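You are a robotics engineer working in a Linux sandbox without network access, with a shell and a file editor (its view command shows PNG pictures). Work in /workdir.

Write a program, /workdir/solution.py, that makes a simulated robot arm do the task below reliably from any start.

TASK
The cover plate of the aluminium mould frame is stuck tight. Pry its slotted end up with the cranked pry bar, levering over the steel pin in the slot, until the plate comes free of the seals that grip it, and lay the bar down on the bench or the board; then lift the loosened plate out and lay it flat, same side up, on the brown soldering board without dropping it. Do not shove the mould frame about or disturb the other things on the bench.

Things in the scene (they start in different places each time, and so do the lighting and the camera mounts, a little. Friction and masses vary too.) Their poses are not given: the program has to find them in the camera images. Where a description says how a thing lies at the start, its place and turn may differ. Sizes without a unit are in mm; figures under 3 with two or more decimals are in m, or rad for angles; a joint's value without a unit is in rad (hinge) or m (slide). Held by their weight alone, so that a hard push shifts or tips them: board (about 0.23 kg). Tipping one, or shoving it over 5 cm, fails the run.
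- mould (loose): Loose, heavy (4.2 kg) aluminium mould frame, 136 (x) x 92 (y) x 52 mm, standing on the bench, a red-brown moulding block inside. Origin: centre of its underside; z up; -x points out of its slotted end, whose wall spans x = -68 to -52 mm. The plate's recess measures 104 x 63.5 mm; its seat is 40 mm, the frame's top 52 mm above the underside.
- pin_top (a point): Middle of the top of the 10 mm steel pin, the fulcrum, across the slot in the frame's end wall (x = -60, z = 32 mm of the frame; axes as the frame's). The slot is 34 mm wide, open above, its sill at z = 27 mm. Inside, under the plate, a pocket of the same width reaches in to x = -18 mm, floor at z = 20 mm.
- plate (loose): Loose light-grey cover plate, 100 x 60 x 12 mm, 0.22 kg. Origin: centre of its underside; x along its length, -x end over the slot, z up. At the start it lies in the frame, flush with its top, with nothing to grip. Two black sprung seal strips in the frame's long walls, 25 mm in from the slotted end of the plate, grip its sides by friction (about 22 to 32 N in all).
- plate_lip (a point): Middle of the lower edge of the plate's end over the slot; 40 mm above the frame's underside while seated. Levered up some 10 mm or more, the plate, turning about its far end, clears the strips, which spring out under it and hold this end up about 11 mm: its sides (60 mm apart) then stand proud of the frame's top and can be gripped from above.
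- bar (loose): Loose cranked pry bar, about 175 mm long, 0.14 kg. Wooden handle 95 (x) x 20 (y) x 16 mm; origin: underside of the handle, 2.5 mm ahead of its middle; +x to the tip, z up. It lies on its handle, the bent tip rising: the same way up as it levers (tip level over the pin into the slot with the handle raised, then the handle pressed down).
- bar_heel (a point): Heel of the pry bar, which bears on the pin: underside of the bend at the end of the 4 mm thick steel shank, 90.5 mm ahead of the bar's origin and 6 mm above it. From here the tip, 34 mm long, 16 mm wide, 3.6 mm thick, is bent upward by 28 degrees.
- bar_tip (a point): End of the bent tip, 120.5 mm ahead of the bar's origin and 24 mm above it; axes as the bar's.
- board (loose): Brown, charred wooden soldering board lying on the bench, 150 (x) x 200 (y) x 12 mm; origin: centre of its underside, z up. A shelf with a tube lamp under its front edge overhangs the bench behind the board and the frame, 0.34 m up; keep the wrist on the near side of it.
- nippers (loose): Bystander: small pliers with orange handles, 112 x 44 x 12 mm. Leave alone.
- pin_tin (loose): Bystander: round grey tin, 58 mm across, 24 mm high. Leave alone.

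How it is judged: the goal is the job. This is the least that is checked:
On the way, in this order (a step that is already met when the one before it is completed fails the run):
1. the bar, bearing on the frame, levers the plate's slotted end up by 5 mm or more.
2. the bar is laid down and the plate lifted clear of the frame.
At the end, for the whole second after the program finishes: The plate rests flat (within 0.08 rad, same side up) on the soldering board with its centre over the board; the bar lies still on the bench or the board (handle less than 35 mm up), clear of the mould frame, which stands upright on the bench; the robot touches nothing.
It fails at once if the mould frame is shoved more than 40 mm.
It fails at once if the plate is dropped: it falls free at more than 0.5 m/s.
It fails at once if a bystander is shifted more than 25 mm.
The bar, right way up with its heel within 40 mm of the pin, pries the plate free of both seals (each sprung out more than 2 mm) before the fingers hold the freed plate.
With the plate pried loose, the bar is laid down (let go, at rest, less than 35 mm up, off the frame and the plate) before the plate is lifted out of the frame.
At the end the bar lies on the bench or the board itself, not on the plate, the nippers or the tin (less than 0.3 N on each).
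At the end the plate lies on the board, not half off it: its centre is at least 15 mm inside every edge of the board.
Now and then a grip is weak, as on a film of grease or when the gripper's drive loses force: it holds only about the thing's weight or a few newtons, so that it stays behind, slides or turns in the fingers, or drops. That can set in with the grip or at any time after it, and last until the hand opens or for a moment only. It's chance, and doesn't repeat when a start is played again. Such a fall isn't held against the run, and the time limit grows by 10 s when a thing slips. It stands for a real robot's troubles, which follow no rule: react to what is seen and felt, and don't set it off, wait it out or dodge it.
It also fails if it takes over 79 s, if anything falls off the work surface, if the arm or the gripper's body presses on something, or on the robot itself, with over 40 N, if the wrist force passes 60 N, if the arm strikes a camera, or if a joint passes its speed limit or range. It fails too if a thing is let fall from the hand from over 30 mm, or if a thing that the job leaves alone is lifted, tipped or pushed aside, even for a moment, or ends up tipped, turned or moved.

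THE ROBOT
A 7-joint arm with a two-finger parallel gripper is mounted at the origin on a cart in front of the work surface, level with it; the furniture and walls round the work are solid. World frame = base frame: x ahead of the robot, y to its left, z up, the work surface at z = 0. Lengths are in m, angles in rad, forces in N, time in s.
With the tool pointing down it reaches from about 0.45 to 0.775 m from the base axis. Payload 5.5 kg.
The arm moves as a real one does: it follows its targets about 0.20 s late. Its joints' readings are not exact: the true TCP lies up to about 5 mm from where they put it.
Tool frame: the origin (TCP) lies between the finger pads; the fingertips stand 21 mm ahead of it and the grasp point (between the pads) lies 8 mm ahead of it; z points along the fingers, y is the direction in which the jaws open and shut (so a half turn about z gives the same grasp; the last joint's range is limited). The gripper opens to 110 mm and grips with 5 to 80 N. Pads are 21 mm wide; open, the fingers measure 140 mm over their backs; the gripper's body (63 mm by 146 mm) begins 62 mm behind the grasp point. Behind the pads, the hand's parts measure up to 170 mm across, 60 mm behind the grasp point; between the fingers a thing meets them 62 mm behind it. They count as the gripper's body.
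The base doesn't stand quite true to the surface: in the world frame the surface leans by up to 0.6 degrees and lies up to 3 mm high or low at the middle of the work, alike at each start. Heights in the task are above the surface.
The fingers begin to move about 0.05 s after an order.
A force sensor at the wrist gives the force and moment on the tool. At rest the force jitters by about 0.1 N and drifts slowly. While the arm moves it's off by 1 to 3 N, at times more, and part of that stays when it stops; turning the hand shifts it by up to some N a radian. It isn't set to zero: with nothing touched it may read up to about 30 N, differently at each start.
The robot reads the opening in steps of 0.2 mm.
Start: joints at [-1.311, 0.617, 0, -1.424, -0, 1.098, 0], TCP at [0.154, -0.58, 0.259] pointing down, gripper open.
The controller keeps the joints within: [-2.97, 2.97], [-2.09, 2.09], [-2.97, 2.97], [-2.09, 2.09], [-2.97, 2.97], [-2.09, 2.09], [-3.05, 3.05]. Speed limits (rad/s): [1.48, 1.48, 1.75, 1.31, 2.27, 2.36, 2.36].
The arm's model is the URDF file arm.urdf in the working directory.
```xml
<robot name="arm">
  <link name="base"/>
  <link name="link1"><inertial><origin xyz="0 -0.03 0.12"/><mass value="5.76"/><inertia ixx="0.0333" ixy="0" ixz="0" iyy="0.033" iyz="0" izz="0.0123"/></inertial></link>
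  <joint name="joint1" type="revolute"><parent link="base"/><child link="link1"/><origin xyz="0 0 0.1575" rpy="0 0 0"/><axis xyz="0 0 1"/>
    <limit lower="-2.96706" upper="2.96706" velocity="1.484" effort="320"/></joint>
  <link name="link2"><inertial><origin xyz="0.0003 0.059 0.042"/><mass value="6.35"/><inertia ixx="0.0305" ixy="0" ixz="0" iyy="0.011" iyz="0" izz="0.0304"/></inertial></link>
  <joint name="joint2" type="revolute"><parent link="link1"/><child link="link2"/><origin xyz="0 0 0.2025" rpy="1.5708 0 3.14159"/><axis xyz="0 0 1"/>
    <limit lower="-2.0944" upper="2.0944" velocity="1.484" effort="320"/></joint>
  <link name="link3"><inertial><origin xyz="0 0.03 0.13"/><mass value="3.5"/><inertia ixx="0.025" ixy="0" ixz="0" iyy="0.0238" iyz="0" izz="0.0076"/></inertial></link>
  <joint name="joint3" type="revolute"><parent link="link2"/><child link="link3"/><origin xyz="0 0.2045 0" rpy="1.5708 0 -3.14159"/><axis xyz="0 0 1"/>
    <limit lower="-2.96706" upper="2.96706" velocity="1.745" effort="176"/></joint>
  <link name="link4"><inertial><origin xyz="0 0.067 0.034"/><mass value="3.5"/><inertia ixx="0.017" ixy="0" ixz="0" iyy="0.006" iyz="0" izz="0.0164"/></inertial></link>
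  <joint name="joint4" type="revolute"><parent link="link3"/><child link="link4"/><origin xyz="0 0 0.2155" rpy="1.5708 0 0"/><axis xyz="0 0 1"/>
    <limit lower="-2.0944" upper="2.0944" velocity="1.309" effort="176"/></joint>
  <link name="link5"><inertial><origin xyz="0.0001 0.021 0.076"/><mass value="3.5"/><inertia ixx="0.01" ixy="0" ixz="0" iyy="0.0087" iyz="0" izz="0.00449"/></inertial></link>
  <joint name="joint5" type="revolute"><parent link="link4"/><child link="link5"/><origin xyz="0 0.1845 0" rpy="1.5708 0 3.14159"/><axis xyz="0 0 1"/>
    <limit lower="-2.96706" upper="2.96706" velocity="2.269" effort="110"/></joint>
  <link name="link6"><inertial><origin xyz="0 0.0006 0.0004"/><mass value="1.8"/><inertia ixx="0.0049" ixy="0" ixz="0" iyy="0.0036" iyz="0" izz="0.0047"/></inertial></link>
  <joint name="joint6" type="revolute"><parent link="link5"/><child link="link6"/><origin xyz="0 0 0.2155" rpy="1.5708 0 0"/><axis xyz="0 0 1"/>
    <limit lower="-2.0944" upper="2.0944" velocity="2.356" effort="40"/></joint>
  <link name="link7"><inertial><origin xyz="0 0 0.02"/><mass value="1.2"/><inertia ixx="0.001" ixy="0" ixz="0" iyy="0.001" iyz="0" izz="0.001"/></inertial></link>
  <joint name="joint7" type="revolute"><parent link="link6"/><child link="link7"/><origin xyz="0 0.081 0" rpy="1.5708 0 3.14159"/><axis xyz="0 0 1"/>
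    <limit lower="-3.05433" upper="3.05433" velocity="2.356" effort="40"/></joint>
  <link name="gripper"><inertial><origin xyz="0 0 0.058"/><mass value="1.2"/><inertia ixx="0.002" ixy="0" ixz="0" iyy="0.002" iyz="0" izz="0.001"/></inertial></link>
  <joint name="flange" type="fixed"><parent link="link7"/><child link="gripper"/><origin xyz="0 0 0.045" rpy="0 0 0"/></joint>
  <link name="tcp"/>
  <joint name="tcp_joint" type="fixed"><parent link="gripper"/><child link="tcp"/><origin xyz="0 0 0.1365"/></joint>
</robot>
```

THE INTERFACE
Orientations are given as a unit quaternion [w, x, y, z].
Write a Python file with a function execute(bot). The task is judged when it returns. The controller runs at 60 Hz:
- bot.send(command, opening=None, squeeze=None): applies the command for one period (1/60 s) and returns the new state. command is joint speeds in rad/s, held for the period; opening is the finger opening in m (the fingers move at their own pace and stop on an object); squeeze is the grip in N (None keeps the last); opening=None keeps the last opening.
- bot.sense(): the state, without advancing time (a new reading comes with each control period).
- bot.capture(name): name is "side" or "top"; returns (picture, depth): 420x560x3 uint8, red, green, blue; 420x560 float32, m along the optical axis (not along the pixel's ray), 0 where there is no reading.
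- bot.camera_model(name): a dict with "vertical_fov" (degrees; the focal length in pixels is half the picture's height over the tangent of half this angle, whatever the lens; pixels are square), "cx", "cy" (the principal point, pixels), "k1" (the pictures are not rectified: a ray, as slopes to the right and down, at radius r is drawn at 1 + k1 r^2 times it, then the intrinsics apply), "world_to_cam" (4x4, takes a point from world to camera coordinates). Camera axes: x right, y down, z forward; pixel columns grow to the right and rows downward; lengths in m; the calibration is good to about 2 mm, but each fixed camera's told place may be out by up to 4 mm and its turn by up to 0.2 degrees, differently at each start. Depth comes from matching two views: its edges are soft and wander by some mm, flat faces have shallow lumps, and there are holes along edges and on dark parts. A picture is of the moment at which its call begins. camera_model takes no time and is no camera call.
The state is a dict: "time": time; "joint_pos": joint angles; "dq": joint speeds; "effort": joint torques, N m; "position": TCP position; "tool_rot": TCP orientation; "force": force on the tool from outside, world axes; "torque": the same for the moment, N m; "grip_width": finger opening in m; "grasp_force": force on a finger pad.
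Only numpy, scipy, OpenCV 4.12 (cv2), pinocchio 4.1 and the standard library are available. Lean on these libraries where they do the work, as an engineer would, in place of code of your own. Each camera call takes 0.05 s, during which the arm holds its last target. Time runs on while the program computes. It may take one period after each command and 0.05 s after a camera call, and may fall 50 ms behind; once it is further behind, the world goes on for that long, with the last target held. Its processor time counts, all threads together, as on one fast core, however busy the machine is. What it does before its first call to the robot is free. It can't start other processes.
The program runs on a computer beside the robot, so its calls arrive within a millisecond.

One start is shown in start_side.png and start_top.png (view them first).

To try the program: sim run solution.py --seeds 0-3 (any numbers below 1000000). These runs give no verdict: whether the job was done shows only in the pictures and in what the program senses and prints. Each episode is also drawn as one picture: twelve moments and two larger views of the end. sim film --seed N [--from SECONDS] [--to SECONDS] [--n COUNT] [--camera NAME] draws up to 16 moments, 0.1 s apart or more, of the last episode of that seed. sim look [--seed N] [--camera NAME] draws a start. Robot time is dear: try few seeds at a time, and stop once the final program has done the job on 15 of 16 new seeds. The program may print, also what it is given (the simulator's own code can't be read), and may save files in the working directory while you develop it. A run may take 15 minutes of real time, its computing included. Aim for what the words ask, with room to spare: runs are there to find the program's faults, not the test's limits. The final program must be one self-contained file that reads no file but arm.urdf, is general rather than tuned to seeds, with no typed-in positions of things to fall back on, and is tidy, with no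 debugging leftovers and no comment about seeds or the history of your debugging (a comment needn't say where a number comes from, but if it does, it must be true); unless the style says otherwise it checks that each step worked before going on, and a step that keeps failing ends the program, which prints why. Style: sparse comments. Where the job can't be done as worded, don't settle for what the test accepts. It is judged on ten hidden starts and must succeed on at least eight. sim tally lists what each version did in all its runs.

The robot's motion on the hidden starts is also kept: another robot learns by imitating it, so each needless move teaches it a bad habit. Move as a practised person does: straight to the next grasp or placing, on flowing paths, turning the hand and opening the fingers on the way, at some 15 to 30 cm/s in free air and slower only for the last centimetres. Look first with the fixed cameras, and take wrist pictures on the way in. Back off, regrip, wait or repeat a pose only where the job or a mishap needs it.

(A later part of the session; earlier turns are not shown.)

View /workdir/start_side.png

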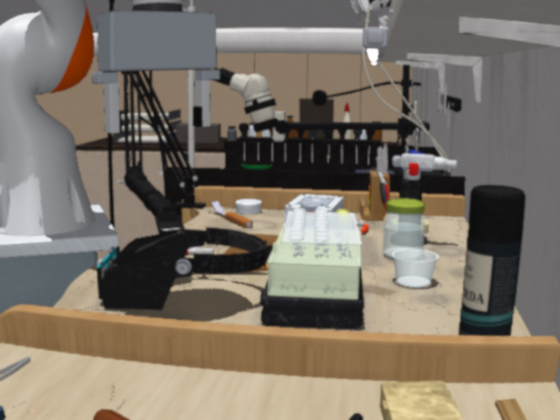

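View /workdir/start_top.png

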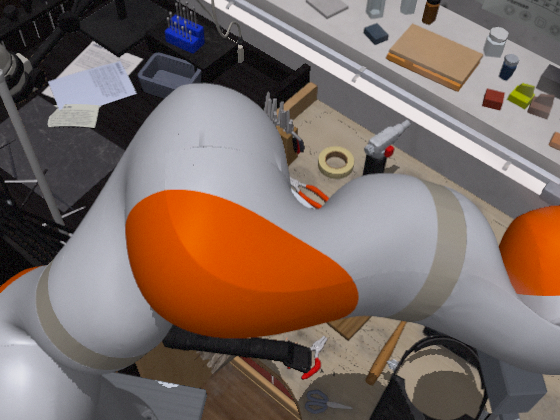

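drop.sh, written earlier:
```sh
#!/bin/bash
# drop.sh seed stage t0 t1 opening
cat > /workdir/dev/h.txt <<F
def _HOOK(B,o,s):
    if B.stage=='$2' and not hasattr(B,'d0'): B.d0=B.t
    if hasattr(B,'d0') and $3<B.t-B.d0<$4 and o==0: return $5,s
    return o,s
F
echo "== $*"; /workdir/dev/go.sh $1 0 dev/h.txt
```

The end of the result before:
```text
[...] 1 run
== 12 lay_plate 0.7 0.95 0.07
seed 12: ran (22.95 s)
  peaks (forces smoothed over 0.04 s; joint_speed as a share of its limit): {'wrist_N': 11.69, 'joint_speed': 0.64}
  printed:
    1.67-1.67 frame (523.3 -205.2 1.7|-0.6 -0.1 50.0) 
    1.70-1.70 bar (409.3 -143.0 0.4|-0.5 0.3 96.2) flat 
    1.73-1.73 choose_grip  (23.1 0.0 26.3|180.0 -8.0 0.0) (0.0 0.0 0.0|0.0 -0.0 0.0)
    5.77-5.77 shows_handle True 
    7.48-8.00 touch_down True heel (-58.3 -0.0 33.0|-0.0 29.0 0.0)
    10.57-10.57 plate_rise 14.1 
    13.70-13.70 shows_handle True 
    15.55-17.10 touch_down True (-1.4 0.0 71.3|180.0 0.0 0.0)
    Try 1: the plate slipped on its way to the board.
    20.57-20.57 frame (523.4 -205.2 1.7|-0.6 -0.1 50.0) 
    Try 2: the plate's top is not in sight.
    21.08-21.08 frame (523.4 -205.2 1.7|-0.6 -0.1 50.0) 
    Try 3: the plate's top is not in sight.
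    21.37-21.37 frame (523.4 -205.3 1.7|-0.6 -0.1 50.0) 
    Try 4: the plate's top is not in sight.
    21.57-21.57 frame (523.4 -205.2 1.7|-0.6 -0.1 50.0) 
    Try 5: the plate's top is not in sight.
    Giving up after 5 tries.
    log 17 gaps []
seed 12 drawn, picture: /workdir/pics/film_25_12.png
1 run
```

```bash
cd /workdir; cat > dev/show.py <<'E'
import sys,pickle,cv2,numpy as np
ims=[]
for a in sys.argv[1:]:
    f,t=a.split(':');pics=pickle.load(open(f'/workdir/dev/r{f}.pkl','rb'))[1]
    p=min(pics,key=lambda p:abs(p[0]['time']-float(t)));im=cv2.resize(p[2][135:345,170:430,::-1],None,fx=2.3,fy=2.3,interpolation=cv2.INTER_CUBIC);cv2.putText(im,a,(5,20),0,.6,(0,255,0),2);ims.append(im)
n=min(3,len(ims))
while len(ims)%n:ims.append(ims[0]*0)
cv2.imwrite('/workdir/dev/o.png',np.vstack([np.hstack(ims[i:i+n]) for i in range(0,len(ims),n)]))
E
python3 dev/show.py 15:1.5 16:13.3 17:21
```

View /workdir/dev/o.png

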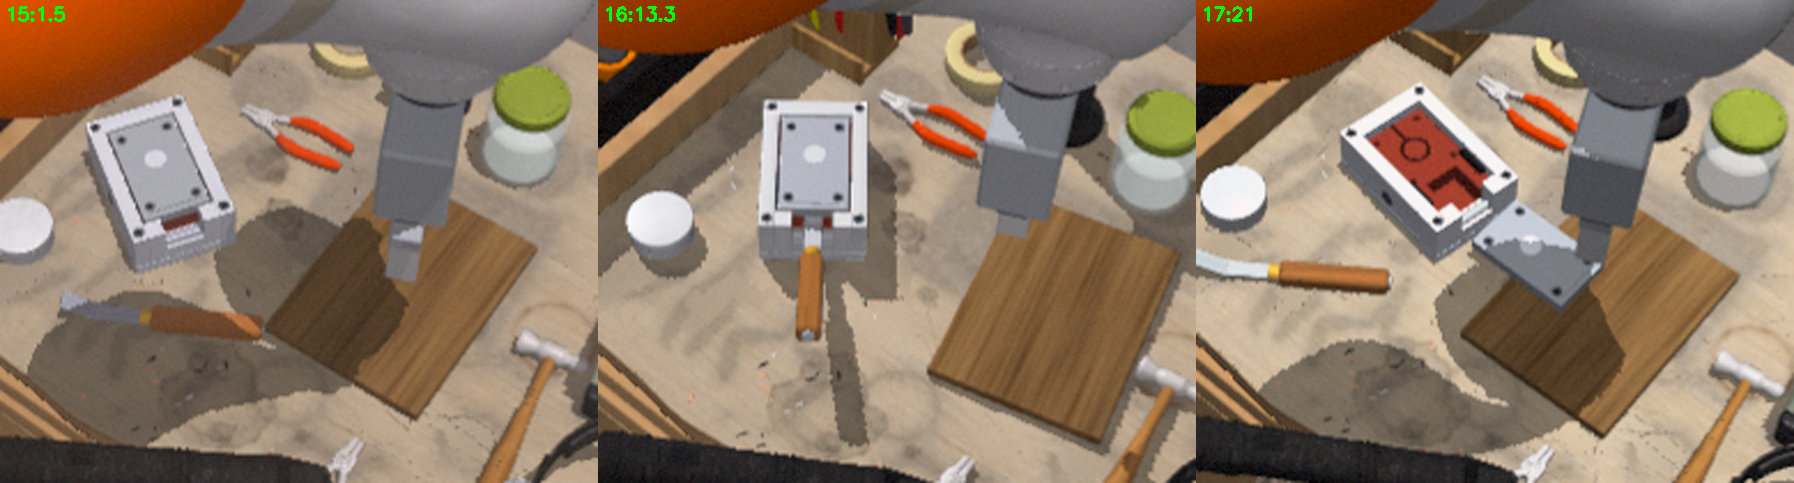

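```bash
cd /workdir; PYTHONPATH=dev python3 - <<'E'
from ed import *
between("            for x in (unit(axis), -unit(axis)):",'        raise Trouble("the bar is not','''            poses = [pose_from(middle, x, UP - x * x[2]) * shift(0.001, 0, -0.008) for x in (unit(axis), -unit(axis))]
            pose = max(poses, key=self.ferrule_contrast)
            if self.ferrule_contrast(pose) > 0.6:
                return pixels, pose
''')
rep('''    def handle(self):
        """The handle's pixels and the bar's rough pose; the yellow ferrule marks the front."""
''','''    def ferrule_contrast(self, bar):
        """High where a yellow ferrule and then a grey shank lie ahead of the handle."""
        ferrule, shank = (sample(self.yellowness, self.camera.project(apply(bar, grid(np.linspace(*x, 10), [0], [0.01]))))
                          for x in ((0.04, 0.058), (0.062, 0.085)))
        return ferrule.max() - np.median(shank)

    def handle(self):
        """The handle's pixels and the bar's rough pose."""
''')
between("LOOKOUT =","\nFRAME_HALF",'''# Hand poses that leave the top camera's view free: one on the way in, two for after a mishap.
LOOKOUT, *STANDOFFS = (shift(*place) * turn("z", yaw * DEG) * DOWN for place, yaw in (
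    ((0.39, -0.36, 0.23), 85), ((0.43, -0.32, 0.29), 70), ((0.5, -0.15, 0.3), 70)))
''')
rep('''            arm.move([at_height(here, max(0.2, here.translation[2])), LOOKOUT], arm.pushed(20))
''','''            standoff = next(pose for pose in STANDOFFS if np.linalg.norm(pose.translation - here.translation) > 0.02)
            arm.move([at_height(here, max(0.24, here.translation[2])), standoff], arm.pushed(20))
''')
rep("            if self.bar_home is None:\n","            if fresh:\n")
rep("hover = 0.0008 if sure else 0.02","hover = 0.0008 if sure else 0.015")
rep("arm.touch_down(hover, 0.012, 8)","arm.touch_down(hover, 0.008, 7)")
rep("touch_down(0.12, 0.012, 6)","touch_down(0.12, 0.01, 5)")
rep('else 0.02\n        route','else 0.015\n        route')
save()
E
python3 dev/a14.py 2 3 4 6 7 8 9 11 12 13 15 16 17 | cut -c1-170; dev/drop.sh 10 insert_bar 1.0 1.25 0.03; dev/drop.sh 12 lay_plate 0.7 0.95 0.07; dev/drop.sh 13 lay_bar 0.5 0.8 0.03; dev/drop.sh 14 lay_plate 0.45 0.7 0.07
```

```text
2 (542.1 -204.7 7.3|61.4) (397.3 -190.1 6.6|92.0) (415.9 -391.8 7.8|68.6) flat 0.014s tone 0.34 h 12.5 ferr 0.41 board 0.19 grey fr -0.25 pl -0.32 hand -0.25 rise [] snap
3 (515.7 -138.6 2.3|69.9) (385.8 -215.7 1.8|94.1) (410.4 -375.8 2.7|64.8) flat 0.011s tone 0.38 h 11.2 ferr 0.33 board 0.19 grey fr -0.29 pl -0.32 hand -0.26 rise [np.flo
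4 (506.7 -186.6 8.6|13.9) (383.2 -188.2 7.5|82.1) (420.2 -385.6 8.8|69.7) flat 0.013s tone 0.32 h 12.5 ferr 0.43 board 0.19 grey fr -0.29 pl -0.33 hand -0.25 rise [None] 
6 (551.3 -176.6 8.4|55.4) (393.1 -214.8 7.2|105.1) (397.0 -370.6 8.4|74.4) flat 0.012s tone 0.28 h 12.4 ferr 0.34 board 0.18 grey fr -0.20 pl -0.32 hand -0.24 rise [] sna
7 (530.9 -161.0 4.8|45.5) (392.1 -217.6 4.7|93.6) (417.5 -391.9 6.8|79.5) flat 0.012s tone 0.31 h 10.3 ferr 0.38 board 0.18 grey fr -0.28 pl -0.32 hand -0.25 rise [np.flo
8 (514.5 -165.5 -3.3|18.6) (394.0 -194.8 -3.5|92.1) (415.4 -381.4 -2.4|61.8) flat 0.013s tone 0.34 h 12.2 ferr 0.52 board 0.20 grey fr -0.25 pl -0.33 hand -0.26 rise [Non
9 (513.2 -179.3 -2.4|46.2) (377.3 -171.5 -3.2|84.9) (419.3 -372.0 -1.8|75.9) flat 0.011s tone 0.33 h 12.6 ferr 0.42 board 0.20 grey fr -0.30 pl -0.33 hand -0.26 rise [np.
11 (519.6 -209.6 9.4|57.5) (378.2 -199.4 7.9|79.4) (399.1 -377.2 9.4|74.0) flat 0.010s tone 0.34 h 12.9 ferr 0.39 board 0.19 grey fr -0.25 pl -0.32 hand -0.26 rise [np.fl
12 (507.0 -184.8 1.5|53.7) (383.3 -207.7 0.9|85.1) (442.7 -375.5 2.2|66.1) flat 0.010s tone 0.34 h 11.4 ferr 0.50 board 0.19 grey fr -0.32 pl -0.33 hand -0.26 rise [np.fl
13 (535.8 -143.0 5.3|39.2) (407.1 -206.3 4.7|91.5) (411.4 -396.0 5.1|67.5) flat 0.010s tone 0.34 h 12.7 ferr 0.44 board 0.19 grey fr -0.29 pl -0.34 hand -0.26 rise [None]
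15 (506.9 -158.1 1.6|27.4) (380.0 -213.3 1.0|89.3) (430.3 -377.4 2.0|61.4) flat 0.013s tone 0.29 h 9.9 ferr 0.38 board 0.17 grey fr -0.29 pl -0.31 hand -0.25 rise [] snap
16 (510.9 -185.5 4.3|9.1) (391.6 -191.5 3.8|93.4) (422.9 -407.0 5.2|74.1) flat 0.011s tone 0.32 h 12.0 ferr 0.42 board 0.19 grey fr -0.27 pl -0.32 hand -0.26 rise [None] 
17 (523.3 -205.2 1.7|50.0) (409.3 -143.0 0.4|96.2) (424.5 -373.6 1.7|61.4) flat 0.010s tone 0.35 h 11.0 ferr 0.36 board 0.20 grey fr -0.23 pl -0.33 hand -0.26 rise [np.fl
== 10 insert_bar 1.0 1.25 0.03
seed 10: ran (55.88 s, 0.15 s of it while the program computed)
  peaks (forces smoothed over 0.04 s; joint_speed as a share of its limit): {'wrist_N': 15.34, 'joint_speed': 0.64}
  printed:
    1.67-1.67 frame (506.9 -158.1 1.6|-0.4 -0.2 27.4) 
    1.70-1.70 bar (380.0 -213.3 1.0|-0.4 0.2 89.3) flat 
    1.73-1.73 choose_grip  (24.5 0.0 25.7|180.0 -4.0 0.0) (0.0 0.0 0.0|0.0 -0.0 0.0)
    Try 1: the bar slipped out of the fingers.
    7.05-7.05 frame (506.9 -158.1 1.6|-0.4 -0.2 27.4) 
    7.08-7.08 plate (507.3 -157.7 40.5|-0.1 0.2 -152.6) 
    7.08-7.08 bar (310.2 -227.0 0.5|-0.4 0.2 79.5) flat 
    7.12-7.12 choose_grip  (21.6 0.0 26.7|180.0 -12.0 0.0) (0.0 0.0 0.7|4.0 -0.0 0.0)
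    14.98-16.70 touch_down True (-125.1 29.5 33.1|-175.9 -12.0 61.1)
    17.05-17.05 shows_handle False 
    17.05-17.05 shows_metal False 
    Try 2: the bar's tip did not go under the plate.
    19.17-19.17 frame (507.4 -157.9 1.6|-0.4 -0.2 27.1) 
    19.20-19.20 plate (507.4 -157.5 41.0|-0.1 0.4 -152.8) 
    19.20-19.20 bar (388.7 -213.0 1.0|-0.4 0.3 93.7) flat 
    19.23-19.23 choose_grip  (24.5 0.0 25.7|180.0 -4.0 0.0) (0.0 0.0 0.0|0.0 -0.0 0.0)
    27.20-29.23 touch_down False (-126.8 31.2 28.1|-180.0 -4.0 62.3)
    29.58-29.58 shows_handle True 
    Try 3: the bar's tip did not go under the plate.
    31.75-31.75 frame (508.0 -157.5 1.6|-0.4 -0.2 26.7) 
    31.78-31.78 plate (508.5 -157.0 40.4|-0.3 0.6 -153.0) 
    31.78-31.78 bar (381.0 -211.8 1.0|-0.4 0.2 89.8) flat 
    31.82-31.82 choose_grip  (24.5 0.0 25.7|180.0 -4.0 0.0) (0.0 0.0 0.0|0.0 -0.0 0.0)
    39.82-41.52 touch_down True (-127.5 30.6 31.1|180.0 -4.0 62.6)
    41.87-41.87 shows_handle False 
    41.87-41.87 shows_metal False 
    Try 4: the bar's tip did not go under the plate.
    44.02-44.02 frame (508.3 -157.3 1.6|-0.4 -0.2 26.5) 
    44.05-44.05 plate (509.3 -156.8 39.7|-0.1 0.3 -153.4) 
    44.05-44.05 bar (389.1 -213.6 1.0|-0.4 0.3 93.6) flat 
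    44.08-44.08 choose_grip  (24.5 0.0 25.7|180.0 -4.0 0.0) (0.0 0.0 0.0|0.0 -0.0 0.0)
    52.00-54.03 touch_down False (-128.2 30.0 28.2|-180.0 -4.0 62.8)
    54.38-54.38 shows_handle True 
    Try 5: the bar's tip did not go under the plate.
    Giving up after 5 tries.
    log 18 gaps []
seed 10 drawn, picture: /workdir/pics/film_26_10.png
1 run
== 12 lay_plate 0.7 0.95 0.07
seed 12: ran (31.87 s, 0.07 s of it while the program computed)
  peaks (forces smoothed over 0.04 s; joint_speed as a share of its limit): {'wrist_N': 12.5, 'joint_speed': 0.64}
  printed:
    1.67-1.67 frame (523.3 -205.2 1.7|-0.6 -0.1 50.0) 
    1.70-1.70 bar (409.3 -143.0 0.4|-0.5 0.3 96.2) flat 
    1.73-1.73 choose_grip  (23.1 0.0 26.3|180.0 -8.0 0.0) (0.0 0.0 0.0|0.0 -0.0 0.0)
    5.77-5.77 shows_handle True 
    7.48-8.00 touch_down True heel (-58.3 -0.0 33.0|-0.0 29.0 0.0)
    10.57-10.57 plate_rise 14.1 
    13.70-13.70 shows_handle True 
    15.55-17.10 touch_down True (-1.4 0.0 71.3|180.0 0.0 0.0)
    Try 1: the plate slipped on its way to the board.
    20.62-20.62 frame (523.5 -205.2 1.7|-0.6 -0.1 50.0) 
    20.65-20.65 plate (459.6 -313.6 14.6|0.1 0.6 -120.8) 
    22.37-25.82 touch_down True (-120.2 -20.6 30.8|-179.5 0.0 9.3)
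    28.00-28.97 touch_down True plate (-0.0 0.0 13.2|-0.0 -0.0 178.4)
    30.45-30.45 shows_metal True 
    Done: the plate lies on the board and the bar on the bench.
    log 19 gaps []
seed 12 drawn, picture: /workdir/pics/film_27_12.png
1 run
== 13 lay_bar 0.5 0.8 0.03
seed 13: ran (40.61 s, 0.07 s of it while the program computed)
  peaks (forces smoothed over 0.04 s; joint_speed as a share of its limit): {'wrist_N': 19.86, 'joint_speed': 0.64}
  printed:
    1.67-1.67 frame (527.9 -183.1 7.8|-0.6 -0.1 39.2) 
    1.70-1.70 bar (409.7 -203.3 6.9|-0.3 0.5 108.7) flat 
    1.73-1.73 choose_grip  (24.5 0.0 25.7|180.0 -4.0 0.0) (0.0 0.0 0.0|0.0 -0.0 0.0)
    5.78-5.78 shows_handle True 
    7.48-8.05 touch_down True heel (-58.4 0.0 32.7|-0.0 29.0 0.0)
    10.62-10.62 plate_rise 12.4 
    Try 1: the bar slipped on its way to the bench.
    14.15-14.15 frame (528.0 -183.0 7.8|-0.6 -0.1 39.2) 
    14.18-14.18 plate (529.9 -183.1 51.8|0.7 -6.4 -141.4) 
    14.18-14.18 bar (382.7 -287.3 13.4|0.0 8.4 62.9) askew 
    14.22-14.22 choose_grip  (26.0 0.0 25.0|180.0 -0.0 0.0) (0.0 0.0 0.0|0.0 -0.0 0.0)
    16.02-18.05 touch_down False (-151.5 22.5 28.7|-179.4 8.3 23.8)
    Try 2: the bar slipped on its way to the bench.
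    18.35-18.65 touch_down True (-151.5 22.4 27.3|-179.4 8.3 23.8)
    20.92-20.92 frame (528.0 -183.0 7.8|-0.6 -0.1 39.2) 
    20.95-20.95 plate (530.6 -183.0 51.0|0.7 -6.3 -141.3) 
    20.95-20.95 bar (385.2 -287.3 12.1|0.1 8.6 62.5) askew 
    20.98-20.98 choose_grip  (26.0 0.0 25.0|180.0 -0.0 0.0) (0.0 0.0 0.0|0.0 -0.0 0.0)
    22.78-24.82 touch_down False (-149.5 20.7 27.3|-179.3 8.5 23.4)
    Try 3: the bar slipped on its way to the bench.
    25.13-25.43 touch_down True (-149.5 20.6 25.9|-179.3 8.5 23.4)
    27.72-27.72 frame (528.0 -183.0 7.8|-0.6 -0.1 39.2) 
    27.75-27.75 plate (530.4 -183.1 51.3|0.8 -6.2 -141.3) 
    27.75-27.75 bar (390.9 -287.3 6.4|0.3 9.3 61.7) askew 
    27.78-27.78 choose_grip  (8.1 0.0 26.3|180.0 -8.0 0.0) (0.0 0.0 0.0|0.0 -0.0 0.0)
    29.57-31.60 touch_down False (-160.7 10.0 25.2|-179.1 1.2 22.5)
    Try 4: the bar slipped on its way to the bench.
    31.90-32.20 touch_down True (-160.7 10.1 23.8|-179.1 1.2 22.5)
    34.43-34.43 frame (528.0 -183.0 7.8|-0.6 -0.1 39.1) 
    34.47-34.47 plate (530.1 -183.2 51.7|0.8 -6.4 -141.4) 
    34.47-34.47 bar (393.3 -290.4 11.0|0.0 9.1 64.5) askew 
    34.50-34.50 choose_grip  (26.0 0.0 25.0|180.0 -0.0 0.0) (0.0 0.0 0.0|0.0 -0.0 0.0)
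    36.30-38.33 touch_down False (-145.5 14.2 25.9|-179.4 8.9 25.5)
    Try 5: the bar slipped on its way to the bench.
    38.63-38.93 touch_down True (-145.6 14.3 24.5|-179.3 9.0 25.5)
    Giving up after 5 tries.
    log 20 gaps []
seed 13 drawn, picture: /workdir/pics/film_28_13.png
1 run
== 14 lay_plate 0.45 0.7 0.07
seed 14: ran (25.94 s, 0.07 s of it while the program computed)
  peaks (forces smoothed over 0.04 s; joint_speed as a share of its limit): {'wrist_N': 10.63, 'joint_speed': 0.58}
  printed:
    1.67-1.67 frame (538.0 -153.0 2.3|-0.4 0.3 70.4) 
    1.70-1.70 bar (428.2 -147.0 1.7|-0.3 0.4 84.7) flat 
    1.73-1.73 choose_grip  (26.0 0.0 25.0|180.0 -0.0 0.0) (0.0 0.0 0.0|0.0 -0.0 0.0)
    5.62-5.62 shows_handle True 
    7.33-8.22 touch_down True heel (-58.3 0.0 30.8|-0.0 29.0 0.0)
    10.78-10.78 plate_rise 15.4 
    13.83-13.83 shows_handle True 
    15.47-16.10 touch_down True (-1.3 -0.0 75.8|180.0 0.0 0.0)
    Try 1: the plate slipped on its way to the board.
    19.43-19.43 frame (538.0 -153.1 2.3|-0.4 0.3 70.3) 
    Try 2: the plate's top is not in sight.
    21.12-21.12 frame (538.1 -153.1 2.3|-0.4 0.3 70.5) 
    Try 3: the plate's top is not in sight.
    22.80-22.80 frame (538.0 -153.1 2.3|-0.4 0.3 70.3) 
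    Try 4: the plate's top is not in sight.
    24.48-24.48 frame (538.1 -153.2 2.3|-0.4 0.3 70.4) 
    Try 5: the plate's top is not in sight.
    Giving up after 5 tries.
    log 21 gaps []
seed 14 drawn, picture: /workdir/pics/film_29_14.png
1 run
```

```bash
cd /workdir; python3 dev/show.py 18:7 18:19 18:31.6 20:14 21:19.3 21:21; python3 - <<'E'
import pickle,numpy as np
for f,a,b in((18,8.9,9.6),(20,18,18.5)):
  log=pickle.load(open(f'dev/r{f}.pkl','rb'))[0]
  for c,s,st in log[::3]:
    if a<s['time']<b:print(s['time'],st,round(s['position'][2]*1e3,1),round(s['grip_width']*1e3,1),round(s['grasp_force'],1),(s['force']-log[0][1]['force']).round(1))
E
```

View /workdir/dev/o.png

```text
8.9167 take_bar 34.6 40.0 0.0 [-0.7  0.1 -0.9]
8.9667 take_bar 33.0 40.0 0.0 [-0.4  0.1 -0.7]
9.0167 take_bar 31.9 40.0 0.0 [ 0.   0.1 -0.1]
9.0667 take_bar 31.1 40.0 0.0 [ 0.1 -0.5  0. ]
9.1167 take_bar 30.6 40.0 0.0 [ 0.2 -0.5  0. ]
9.1667 take_bar 30.3 40.0 0.0 [ 0.1 -0.3  0. ]
9.2667 take_bar 30.0 40.0 0.0 [-0.1 -0.5 -0.2]
9.3167 take_bar 30.0 40.0 0.0 [ 0.  -0.6 -0.4]
9.3667 take_bar 29.9 30.8 0.0 [ 0.1 -0.4 -0.3]
9.4167 take_bar 29.9 16.1 24.8 [ 1.1 -1.1  4.4]
9.4667 take_bar 29.9 16.1 24.7 [-0.8 -0.2  3.5]
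9.5667 insert_bar 29.9 16.1 24.7 [-0.8 -0.2  4.3]
18.0167 take_bar 33.2 40.0 0.0 [0.2 0.5 0.4]
18.0667 take_bar 32.8 40.0 0.0 [0.4 0.3 0.7]
18.1167 take_bar 32.4 38.4 0.0 [0.4 0.4 0.4]
18.1667 take_bar 32.1 25.8 0.0 [0.6 0.2 0.3]
18.2167 take_bar 31.9 19.9 25.0 [-0.   0.8  5.6]
18.2667 lay_bar 31.8 19.9 25.0 [-0.8  1.9 10.4]
18.3167 lay_bar 31.8 19.9 25.0 [-0.9  1.8  7.4]
18.3667 let_go 31.9 19.9 25.0 [-0.7  1.4  5.5]
18.4167 let_go 31.9 19.9 25.0 [-0.6  1.4  5.7]
18.4667 let_go 31.9 19.9 25.0 [-0.8  1.6  6.9]
```

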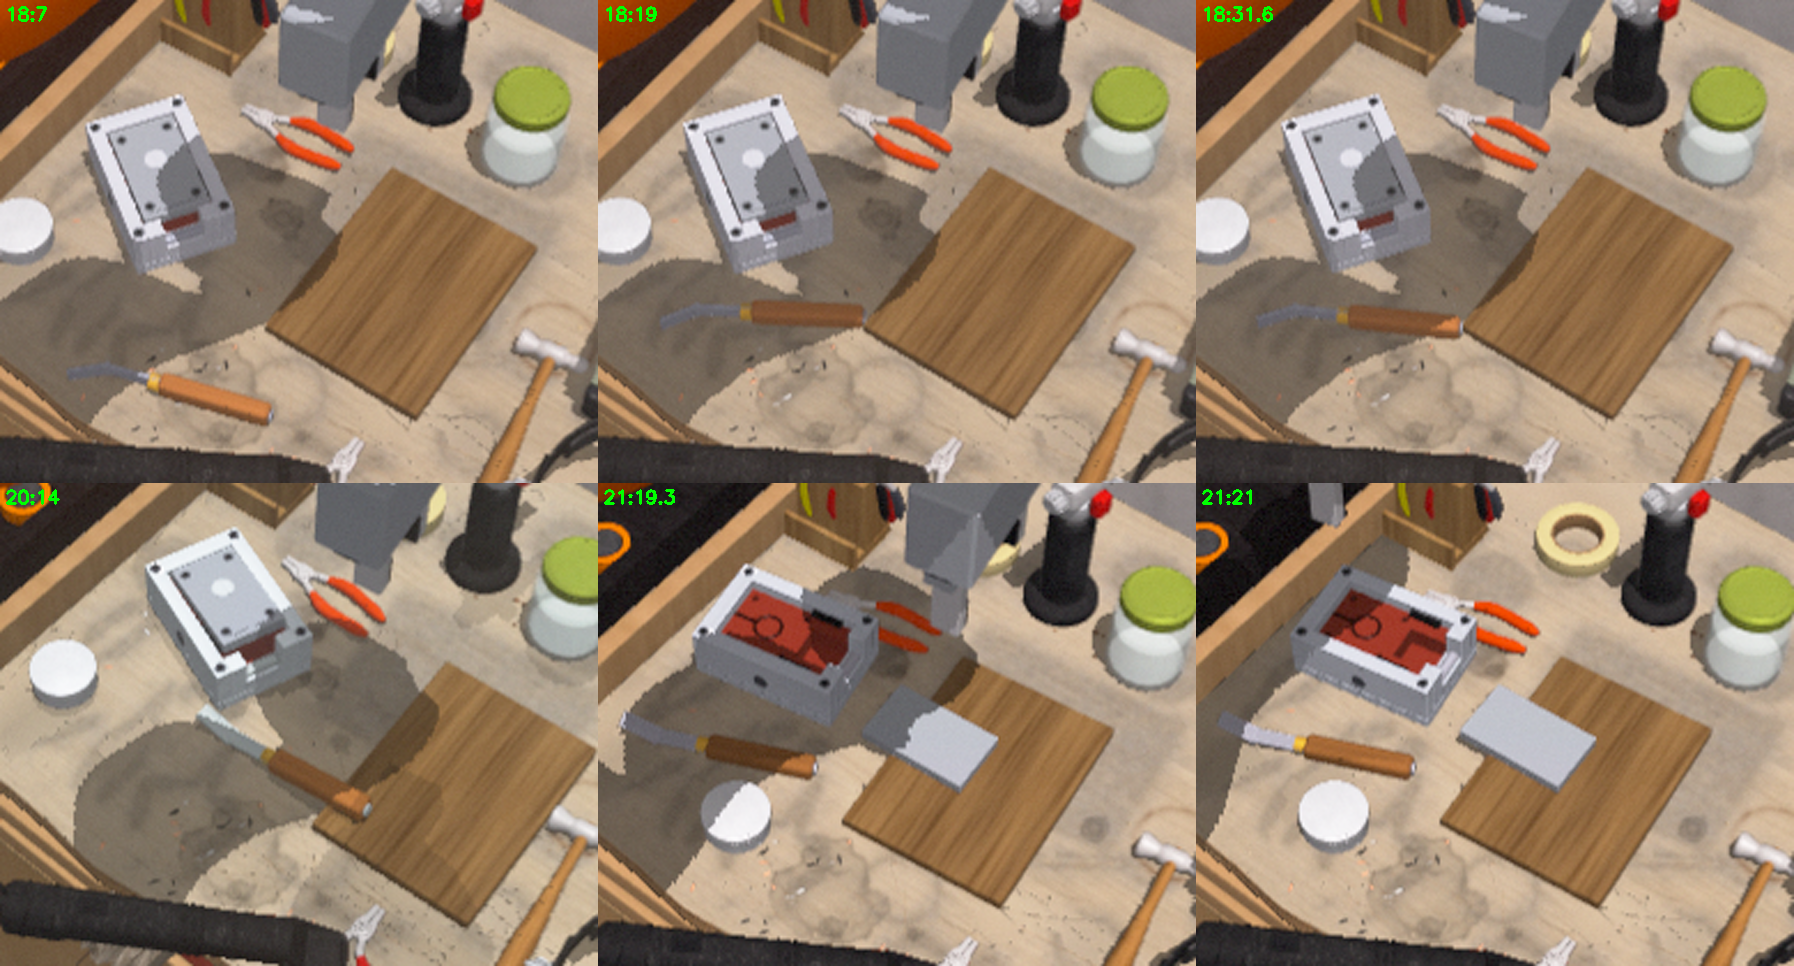

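```bash
cd /workdir; PYTHONPATH=dev python3 - <<'E'
from ed import *
rep("CRANK = 28","TIN_RADIUS = 0.029\nTIN_TOP = 0.024\n\nCRANK = 28")
rep('''    def bar(self, frame):''','''    def tins(self):
        """Centres of the round grey lids in sight."""
        lids = blobs((abs(self.height - TIN_TOP) < 0.008) & (self.grey > 0.4) & self.in_reach, 300)
        spots = (self.camera.on_plane(pixels, self.bench * shift(z=TIN_TOP)) for pixels in lids)
        return [self.bench.act(s.mean(0)) for s in spots if np.allclose(2 * s[:, :2].std(0), TIN_RADIUS, atol=0.006)]

    def bar(self, frame):''')
rep("self.frame, self.board = view.frame(), view.board()","self.frame, self.board, self.tins = view.frame(), view.board(), view.tins()")
rep("        self.ranges = []\n","        self.ranges, self.tins = [], []\n")
rep("above the bench, the board or the frame.","above the bench, the tin, the board or the frame.")
rep('''        for pose, half, top in ((self.board''','''        for tin in self.tins:
            gaps.append(gaps[0][np.hypot(*(points - tin).T[:2]) < TIN_RADIUS + 2 * margin] - TIN_TOP)
        for pose, half, top in ((self.board''')
rep("self.span + 0.02)","self.span + 0.016)")
rep("fingertips(span + 0.006, span + 0.02)","fingertips(span + 0.006, span + 0.016)")
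rep('''    def shows_handle''','''    def bar_roll(self, bar, rolls):
        """Which of these turns about the handle's axis puts the bent tip on grey."""
        def greyness(roll):
            rolled = bar * shift(z=0.009) * turn("x", roll) * shift(z=-0.008)
            return sample(self.grey, self.camera.project(apply(rolled, BLADE_FACE[10::3]))).mean()

        return max(rolls, key=greyness)

    def shows_handle''')
rep('''        if arm.move([*self.arc(arm.target, before), before, mouth], self.lost, end=0.02):''','''        if arm.move([shift(z=0.02) * arm.target, *self.arc(arm.target, before), before, mouth], self.lost, end=0.02):''')
between("        landed = arm.pushed(9, UP)\n        if arm.move([start","            raise Trouble(\"the bar slipped on its way",'''        route = [start, *self.arc(start, goal), shift(z=0.02) * goal, goal]
        if arm.move(route, lambda: arm.forces[-1][2] - self.hanging > 15 or self.lost()):
''')
rep('''    def insert_bar(self''','''    def roll_over(self, roll):
        """Let go of a bar that lies the wrong way up and tip it a quarter turn with a fingertip."""
        arm = self.arm
        width, side = arm.state["grip_width"], np.sign(roll)
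        arm.fingers(self.gape)
        bar = arm.target * self.grip.inverse()
        sweep = complex(-width, 0.015) * np.exp((0.06 - 1j) * np.linspace(0, 1.1, 6))
        poses = [bar * shift(0, side * (p.real + (width + self.gape) / 2), p.imag - 0.004) * self.grip for p in sweep]
        if self.clearance(apply(poses[-1], fingertips(self.gape, self.gape))) < 0.002:
            raise Trouble("the bar lies the wrong way up with no room to turn it")
        arm.move([shift(z=0.011) * arm.target, *poses], arm.pushed(6), speed=0.02)

    def insert_bar(self''')
rep('''            if lie == "flat" and not self.plate_free:
''','''            if lie == "flat" and not self.plate_free:
                on_side = self.arm.state["grip_width"] < 0.018
                if not fresh and (roll := view.bar_roll(bar, (np.pi / 2, -np.pi / 2) if on_side else (0, np.pi))):
                    self.roll_over(roll)
                    raise Trouble("the bar had fallen the wrong way up")
''')
rep('''raise Trouble("the plate's top is not in sight")''','''raise Trouble("the plate is hidden or lies upside down")''')
save()
s=open('dev/mc.py').read().replace("    plate_rise=","    tins=lambda s:[]\n    plate_rise=");open('dev/mc.py','w').write(s)
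s=open('dev/wrap.txt').read().replace("board bar plate ","board bar plate tins bar_roll ").replace("('frame','bar',","('frame','bar','tins','bar_roll',").replace("isinstance(p,tuple)","isinstance(p,(tuple,list))");open('dev/wrap.txt','w').write(s)
E
dev/drop.sh 10 insert_bar 1.0 1.25 0.03; dev/drop.sh 13 lay_bar 0.5 0.8 0.03;  dev/drop.sh 14 insert_bar 0.75 1.0 0.03
```

```text
== 10 insert_bar 1.0 1.25 0.03
seed 10: ran (25.37 s, 0.06 s of it while the program computed)
  peaks (forces smoothed over 0.04 s; joint_speed as a share of its limit): {'wrist_N': 3.25, 'joint_speed': 0.64}
  printed:
    1.67-1.67 frame (506.9 -158.1 1.6|-0.4 -0.2 27.4) 
    1.67-1.67 tins [446.8 -44.9   0.7] 
    1.70-1.70 bar (380.0 -213.3 1.0|-0.4 0.2 89.3) flat 
    1.73-1.73 choose_grip  (24.5 0.0 25.7|180.0 -4.0 0.0) (0.0 0.0 0.0|0.0 -0.0 0.0)
    Try 1: the bar slipped out of the fingers.
    7.02-7.02 frame (506.9 -158.1 1.6|-0.4 -0.2 27.4) 
    7.05-7.05 plate (506.9 -157.8 41.2|-0.3 0.3 -152.5) 
    7.05-7.05 bar (349.1 -248.6 0.9|-0.5 0.1 71.2) flat 
    7.08-7.08 choose_grip  (24.5 0.0 25.7|180.0 -4.0 0.0) (0.0 0.0 0.0|0.0 -0.0 0.0)
    9.42-9.42 bar_roll 1570.8 
    Try 2: a pose is out of reach.
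    11.80-11.80 frame (506.9 -158.1 1.6|-0.4 -0.2 27.4) 
    11.83-11.83 plate (507.0 -157.7 40.9|-0.4 0.3 -152.5) 
    11.83-11.83 bar (350.5 -250.0 0.9|-0.5 0.1 70.4) flat 
    11.87-11.87 choose_grip  (24.5 0.0 25.7|180.0 -4.0 0.0) (0.0 0.0 0.0|0.0 -0.0 0.0)
    14.20-14.20 bar_roll 1570.8 
    Try 3: a pose is out of reach.
    16.57-16.57 frame (506.9 -158.1 1.6|-0.4 -0.2 27.4) 
    16.60-16.60 plate (507.4 -157.7 40.5|-0.0 0.4 -152.6) 
    16.60-16.60 bar (351.1 -250.9 0.9|-0.5 0.1 69.9) flat 
    16.63-16.63 choose_grip  (24.5 0.0 25.7|180.0 -4.0 0.0) (0.0 0.0 0.0|0.0 -0.0 0.0)
    18.97-18.97 bar_roll 1570.8 
    Try 4: a pose is out of reach.
    21.33-21.33 frame (506.9 -158.1 1.6|-0.4 -0.2 27.4) 
    21.37-21.37 plate (507.0 -157.7 41.0|-0.3 0.3 -152.5) 
    21.37-21.37 bar (351.7 -251.0 0.9|-0.5 0.1 69.2) flat 
    21.40-21.40 choose_grip  (24.5 0.0 25.7|180.0 -4.0 0.0) (0.0 0.0 0.0|0.0 -0.0 0.0)
    23.72-23.72 bar_roll 1570.8 
    Try 5: a pose is out of reach.
    Giving up after 5 tries.
    log 22 gaps []
seed 10 drawn, picture: /workdir/pics/film_30_10.png
1 run
== 13 lay_bar 0.5 0.8 0.03
seed 13: ran (50.11 s, 0.11 s of it while the program computed)
  peaks (forces smoothed over 0.04 s; joint_speed as a share of its limit): {'wrist_N': 11.92, 'joint_speed': 0.64}
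  printed:
    1.67-1.67 frame (527.9 -183.1 7.8|-0.6 -0.1 39.2) 
    1.67-1.67 tins [448.  -53.9   6.3] 
    1.70-1.70 bar (409.7 -203.3 6.9|-0.3 0.5 108.7) flat 
    1.73-1.73 choose_grip  (24.5 0.0 25.7|180.0 -4.0 0.0) (0.0 0.0 0.0|0.0 -0.0 0.0)
    5.92-5.92 shows_handle True 
    7.62-8.93 touch_down False heel (-58.4 0.1 28.1|0.0 29.0 0.0)
    Try 1: the bar slipped on its way to the bench.
    13.20-13.20 frame (528.0 -183.1 7.8|-0.6 -0.1 39.2) 
    Try 2: the plate is hidden or lies upside down.
    14.88-14.88 frame (527.9 -183.0 7.8|-0.6 -0.1 39.1) 
    14.92-14.92 plate (528.9 -182.7 46.1|1.2 0.1 -141.1) 
    14.92-14.92 bar (383.6 -282.5 11.2|0.2 8.8 100.1) askew 
    14.95-14.95 choose_grip  (24.5 0.0 25.7|180.0 -4.0 0.0) (0.0 0.0 0.0|0.0 -0.0 0.0)
    16.97-19.00 touch_down False (-160.9 38.3 27.4|-179.4 4.3 61.0)
    20.57-22.60 touch_down False (-96.0 81.8 27.6|180.0 -4.0 69.6)
    22.92-22.92 shows_handle True 
    Try 3: the bar's place is uncertain.
    25.10-25.10 frame (527.9 -183.2 7.8|-0.6 -0.1 39.2) 
    25.13-25.13 plate (527.9 -182.7 47.1|-0.4 0.8 -140.6) 
    25.13-25.13 bar (410.4 -204.2 7.0|-0.3 0.5 109.2) flat 
    25.17-25.17 choose_grip  (24.5 0.0 25.7|180.0 -4.0 0.0) (0.0 0.0 0.0|0.0 -0.0 0.0)
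    27.52-27.52 bar_roll 0 
    31.32-31.93 touch_down True heel (-58.3 0.0 32.4|-0.0 29.0 0.0)
    34.50-34.50 plate_rise 14.2 
    37.45-39.48 touch_down False (-96.1 81.3 27.8|-180.0 -4.0 69.6)
    39.80-39.80 shows_handle True 
    41.90-43.37 touch_down True (-1.4 0.0 71.7|-180.0 0.0 -0.0)
    46.05-47.18 touch_down True plate (-0.0 -0.1 12.4|0.0 -0.0 -24.0)
    48.65-48.65 shows_metal True 
    Done: the plate lies on the board and the bar on the bench.
    log 23 gaps []
seed 13 drawn, picture: /workdir/pics/film_31_13.png
1 run
== 14 insert_bar 0.75 1.0 0.03
seed 14: ran (40.71 s, 0.09 s of it while the program computed)
  peaks (forces smoothed over 0.04 s; joint_speed as a share of its limit): {'wrist_N': 12.53, 'joint_speed': 0.58}
  printed:
    1.67-1.67 frame (538.0 -153.0 2.3|-0.4 0.3 70.4) 
    1.67-1.67 tins [ 361.2 -141.1    1.3] 
    1.70-1.70 bar (428.2 -147.0 1.7|-0.3 0.4 84.7) flat 
    1.73-1.73 choose_grip  (26.0 0.0 25.0|180.0 -0.0 0.0) (0.0 0.0 0.0|0.0 -0.0 0.0)
    Try 1: the bar slipped out of the fingers.
    6.85-6.85 frame (537.9 -153.0 2.3|-0.4 0.3 70.3) 
    6.88-6.88 plate (536.9 -152.8 43.1|-0.9 0.2 70.4) 
    6.88-6.88 bar (450.0 -233.7 3.8|0.2 7.6 72.1) askew 
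    6.92-6.92 choose_grip  (11.0 0.0 25.0|180.0 -0.0 0.0) (0.0 0.0 0.0|0.0 -0.0 0.0)
    8.77-10.80 touch_down False (-91.5 55.8 27.7|-179.4 7.3 1.8)
    12.63-14.67 touch_down False (-20.8 108.0 28.2|-180.0 0.0 14.4)
    14.98-14.98 shows_handle True 
    Try 2: the bar's place is uncertain.
    17.22-17.22 frame (537.9 -153.0 2.3|-0.4 0.3 70.4) 
    17.25-17.25 plate (535.5 -153.2 45.0|-0.9 0.4 70.3) 
    17.25-17.25 bar (430.0 -150.4 1.7|-0.3 0.4 84.8) flat 
    17.28-17.28 choose_grip  (26.0 0.0 25.0|180.0 -0.0 0.0) (0.0 0.0 0.0|0.0 -0.0 0.0)
    19.77-19.77 bar_roll 0 
    23.17-24.10 touch_down True heel (-58.3 -0.0 30.6|-0.0 29.0 0.0)
    26.67-26.67 plate_rise 16.2 
    29.40-31.43 touch_down False (-8.0 111.3 28.5|-180.0 -0.0 14.4)
    31.75-31.75 shows_handle True 
    33.38-33.98 touch_down True (-1.3 -0.0 76.0|180.0 0.0 0.0)
    36.52-37.80 touch_down True plate (0.0 -0.0 11.6|0.0 -0.0 3.7)
    39.27-39.27 shows_metal True 
    Done: the plate lies on the board and the bar on the bench.
    log 24 gaps []
seed 14 drawn, picture: /workdir/pics/film_32_14.png
1 run
```

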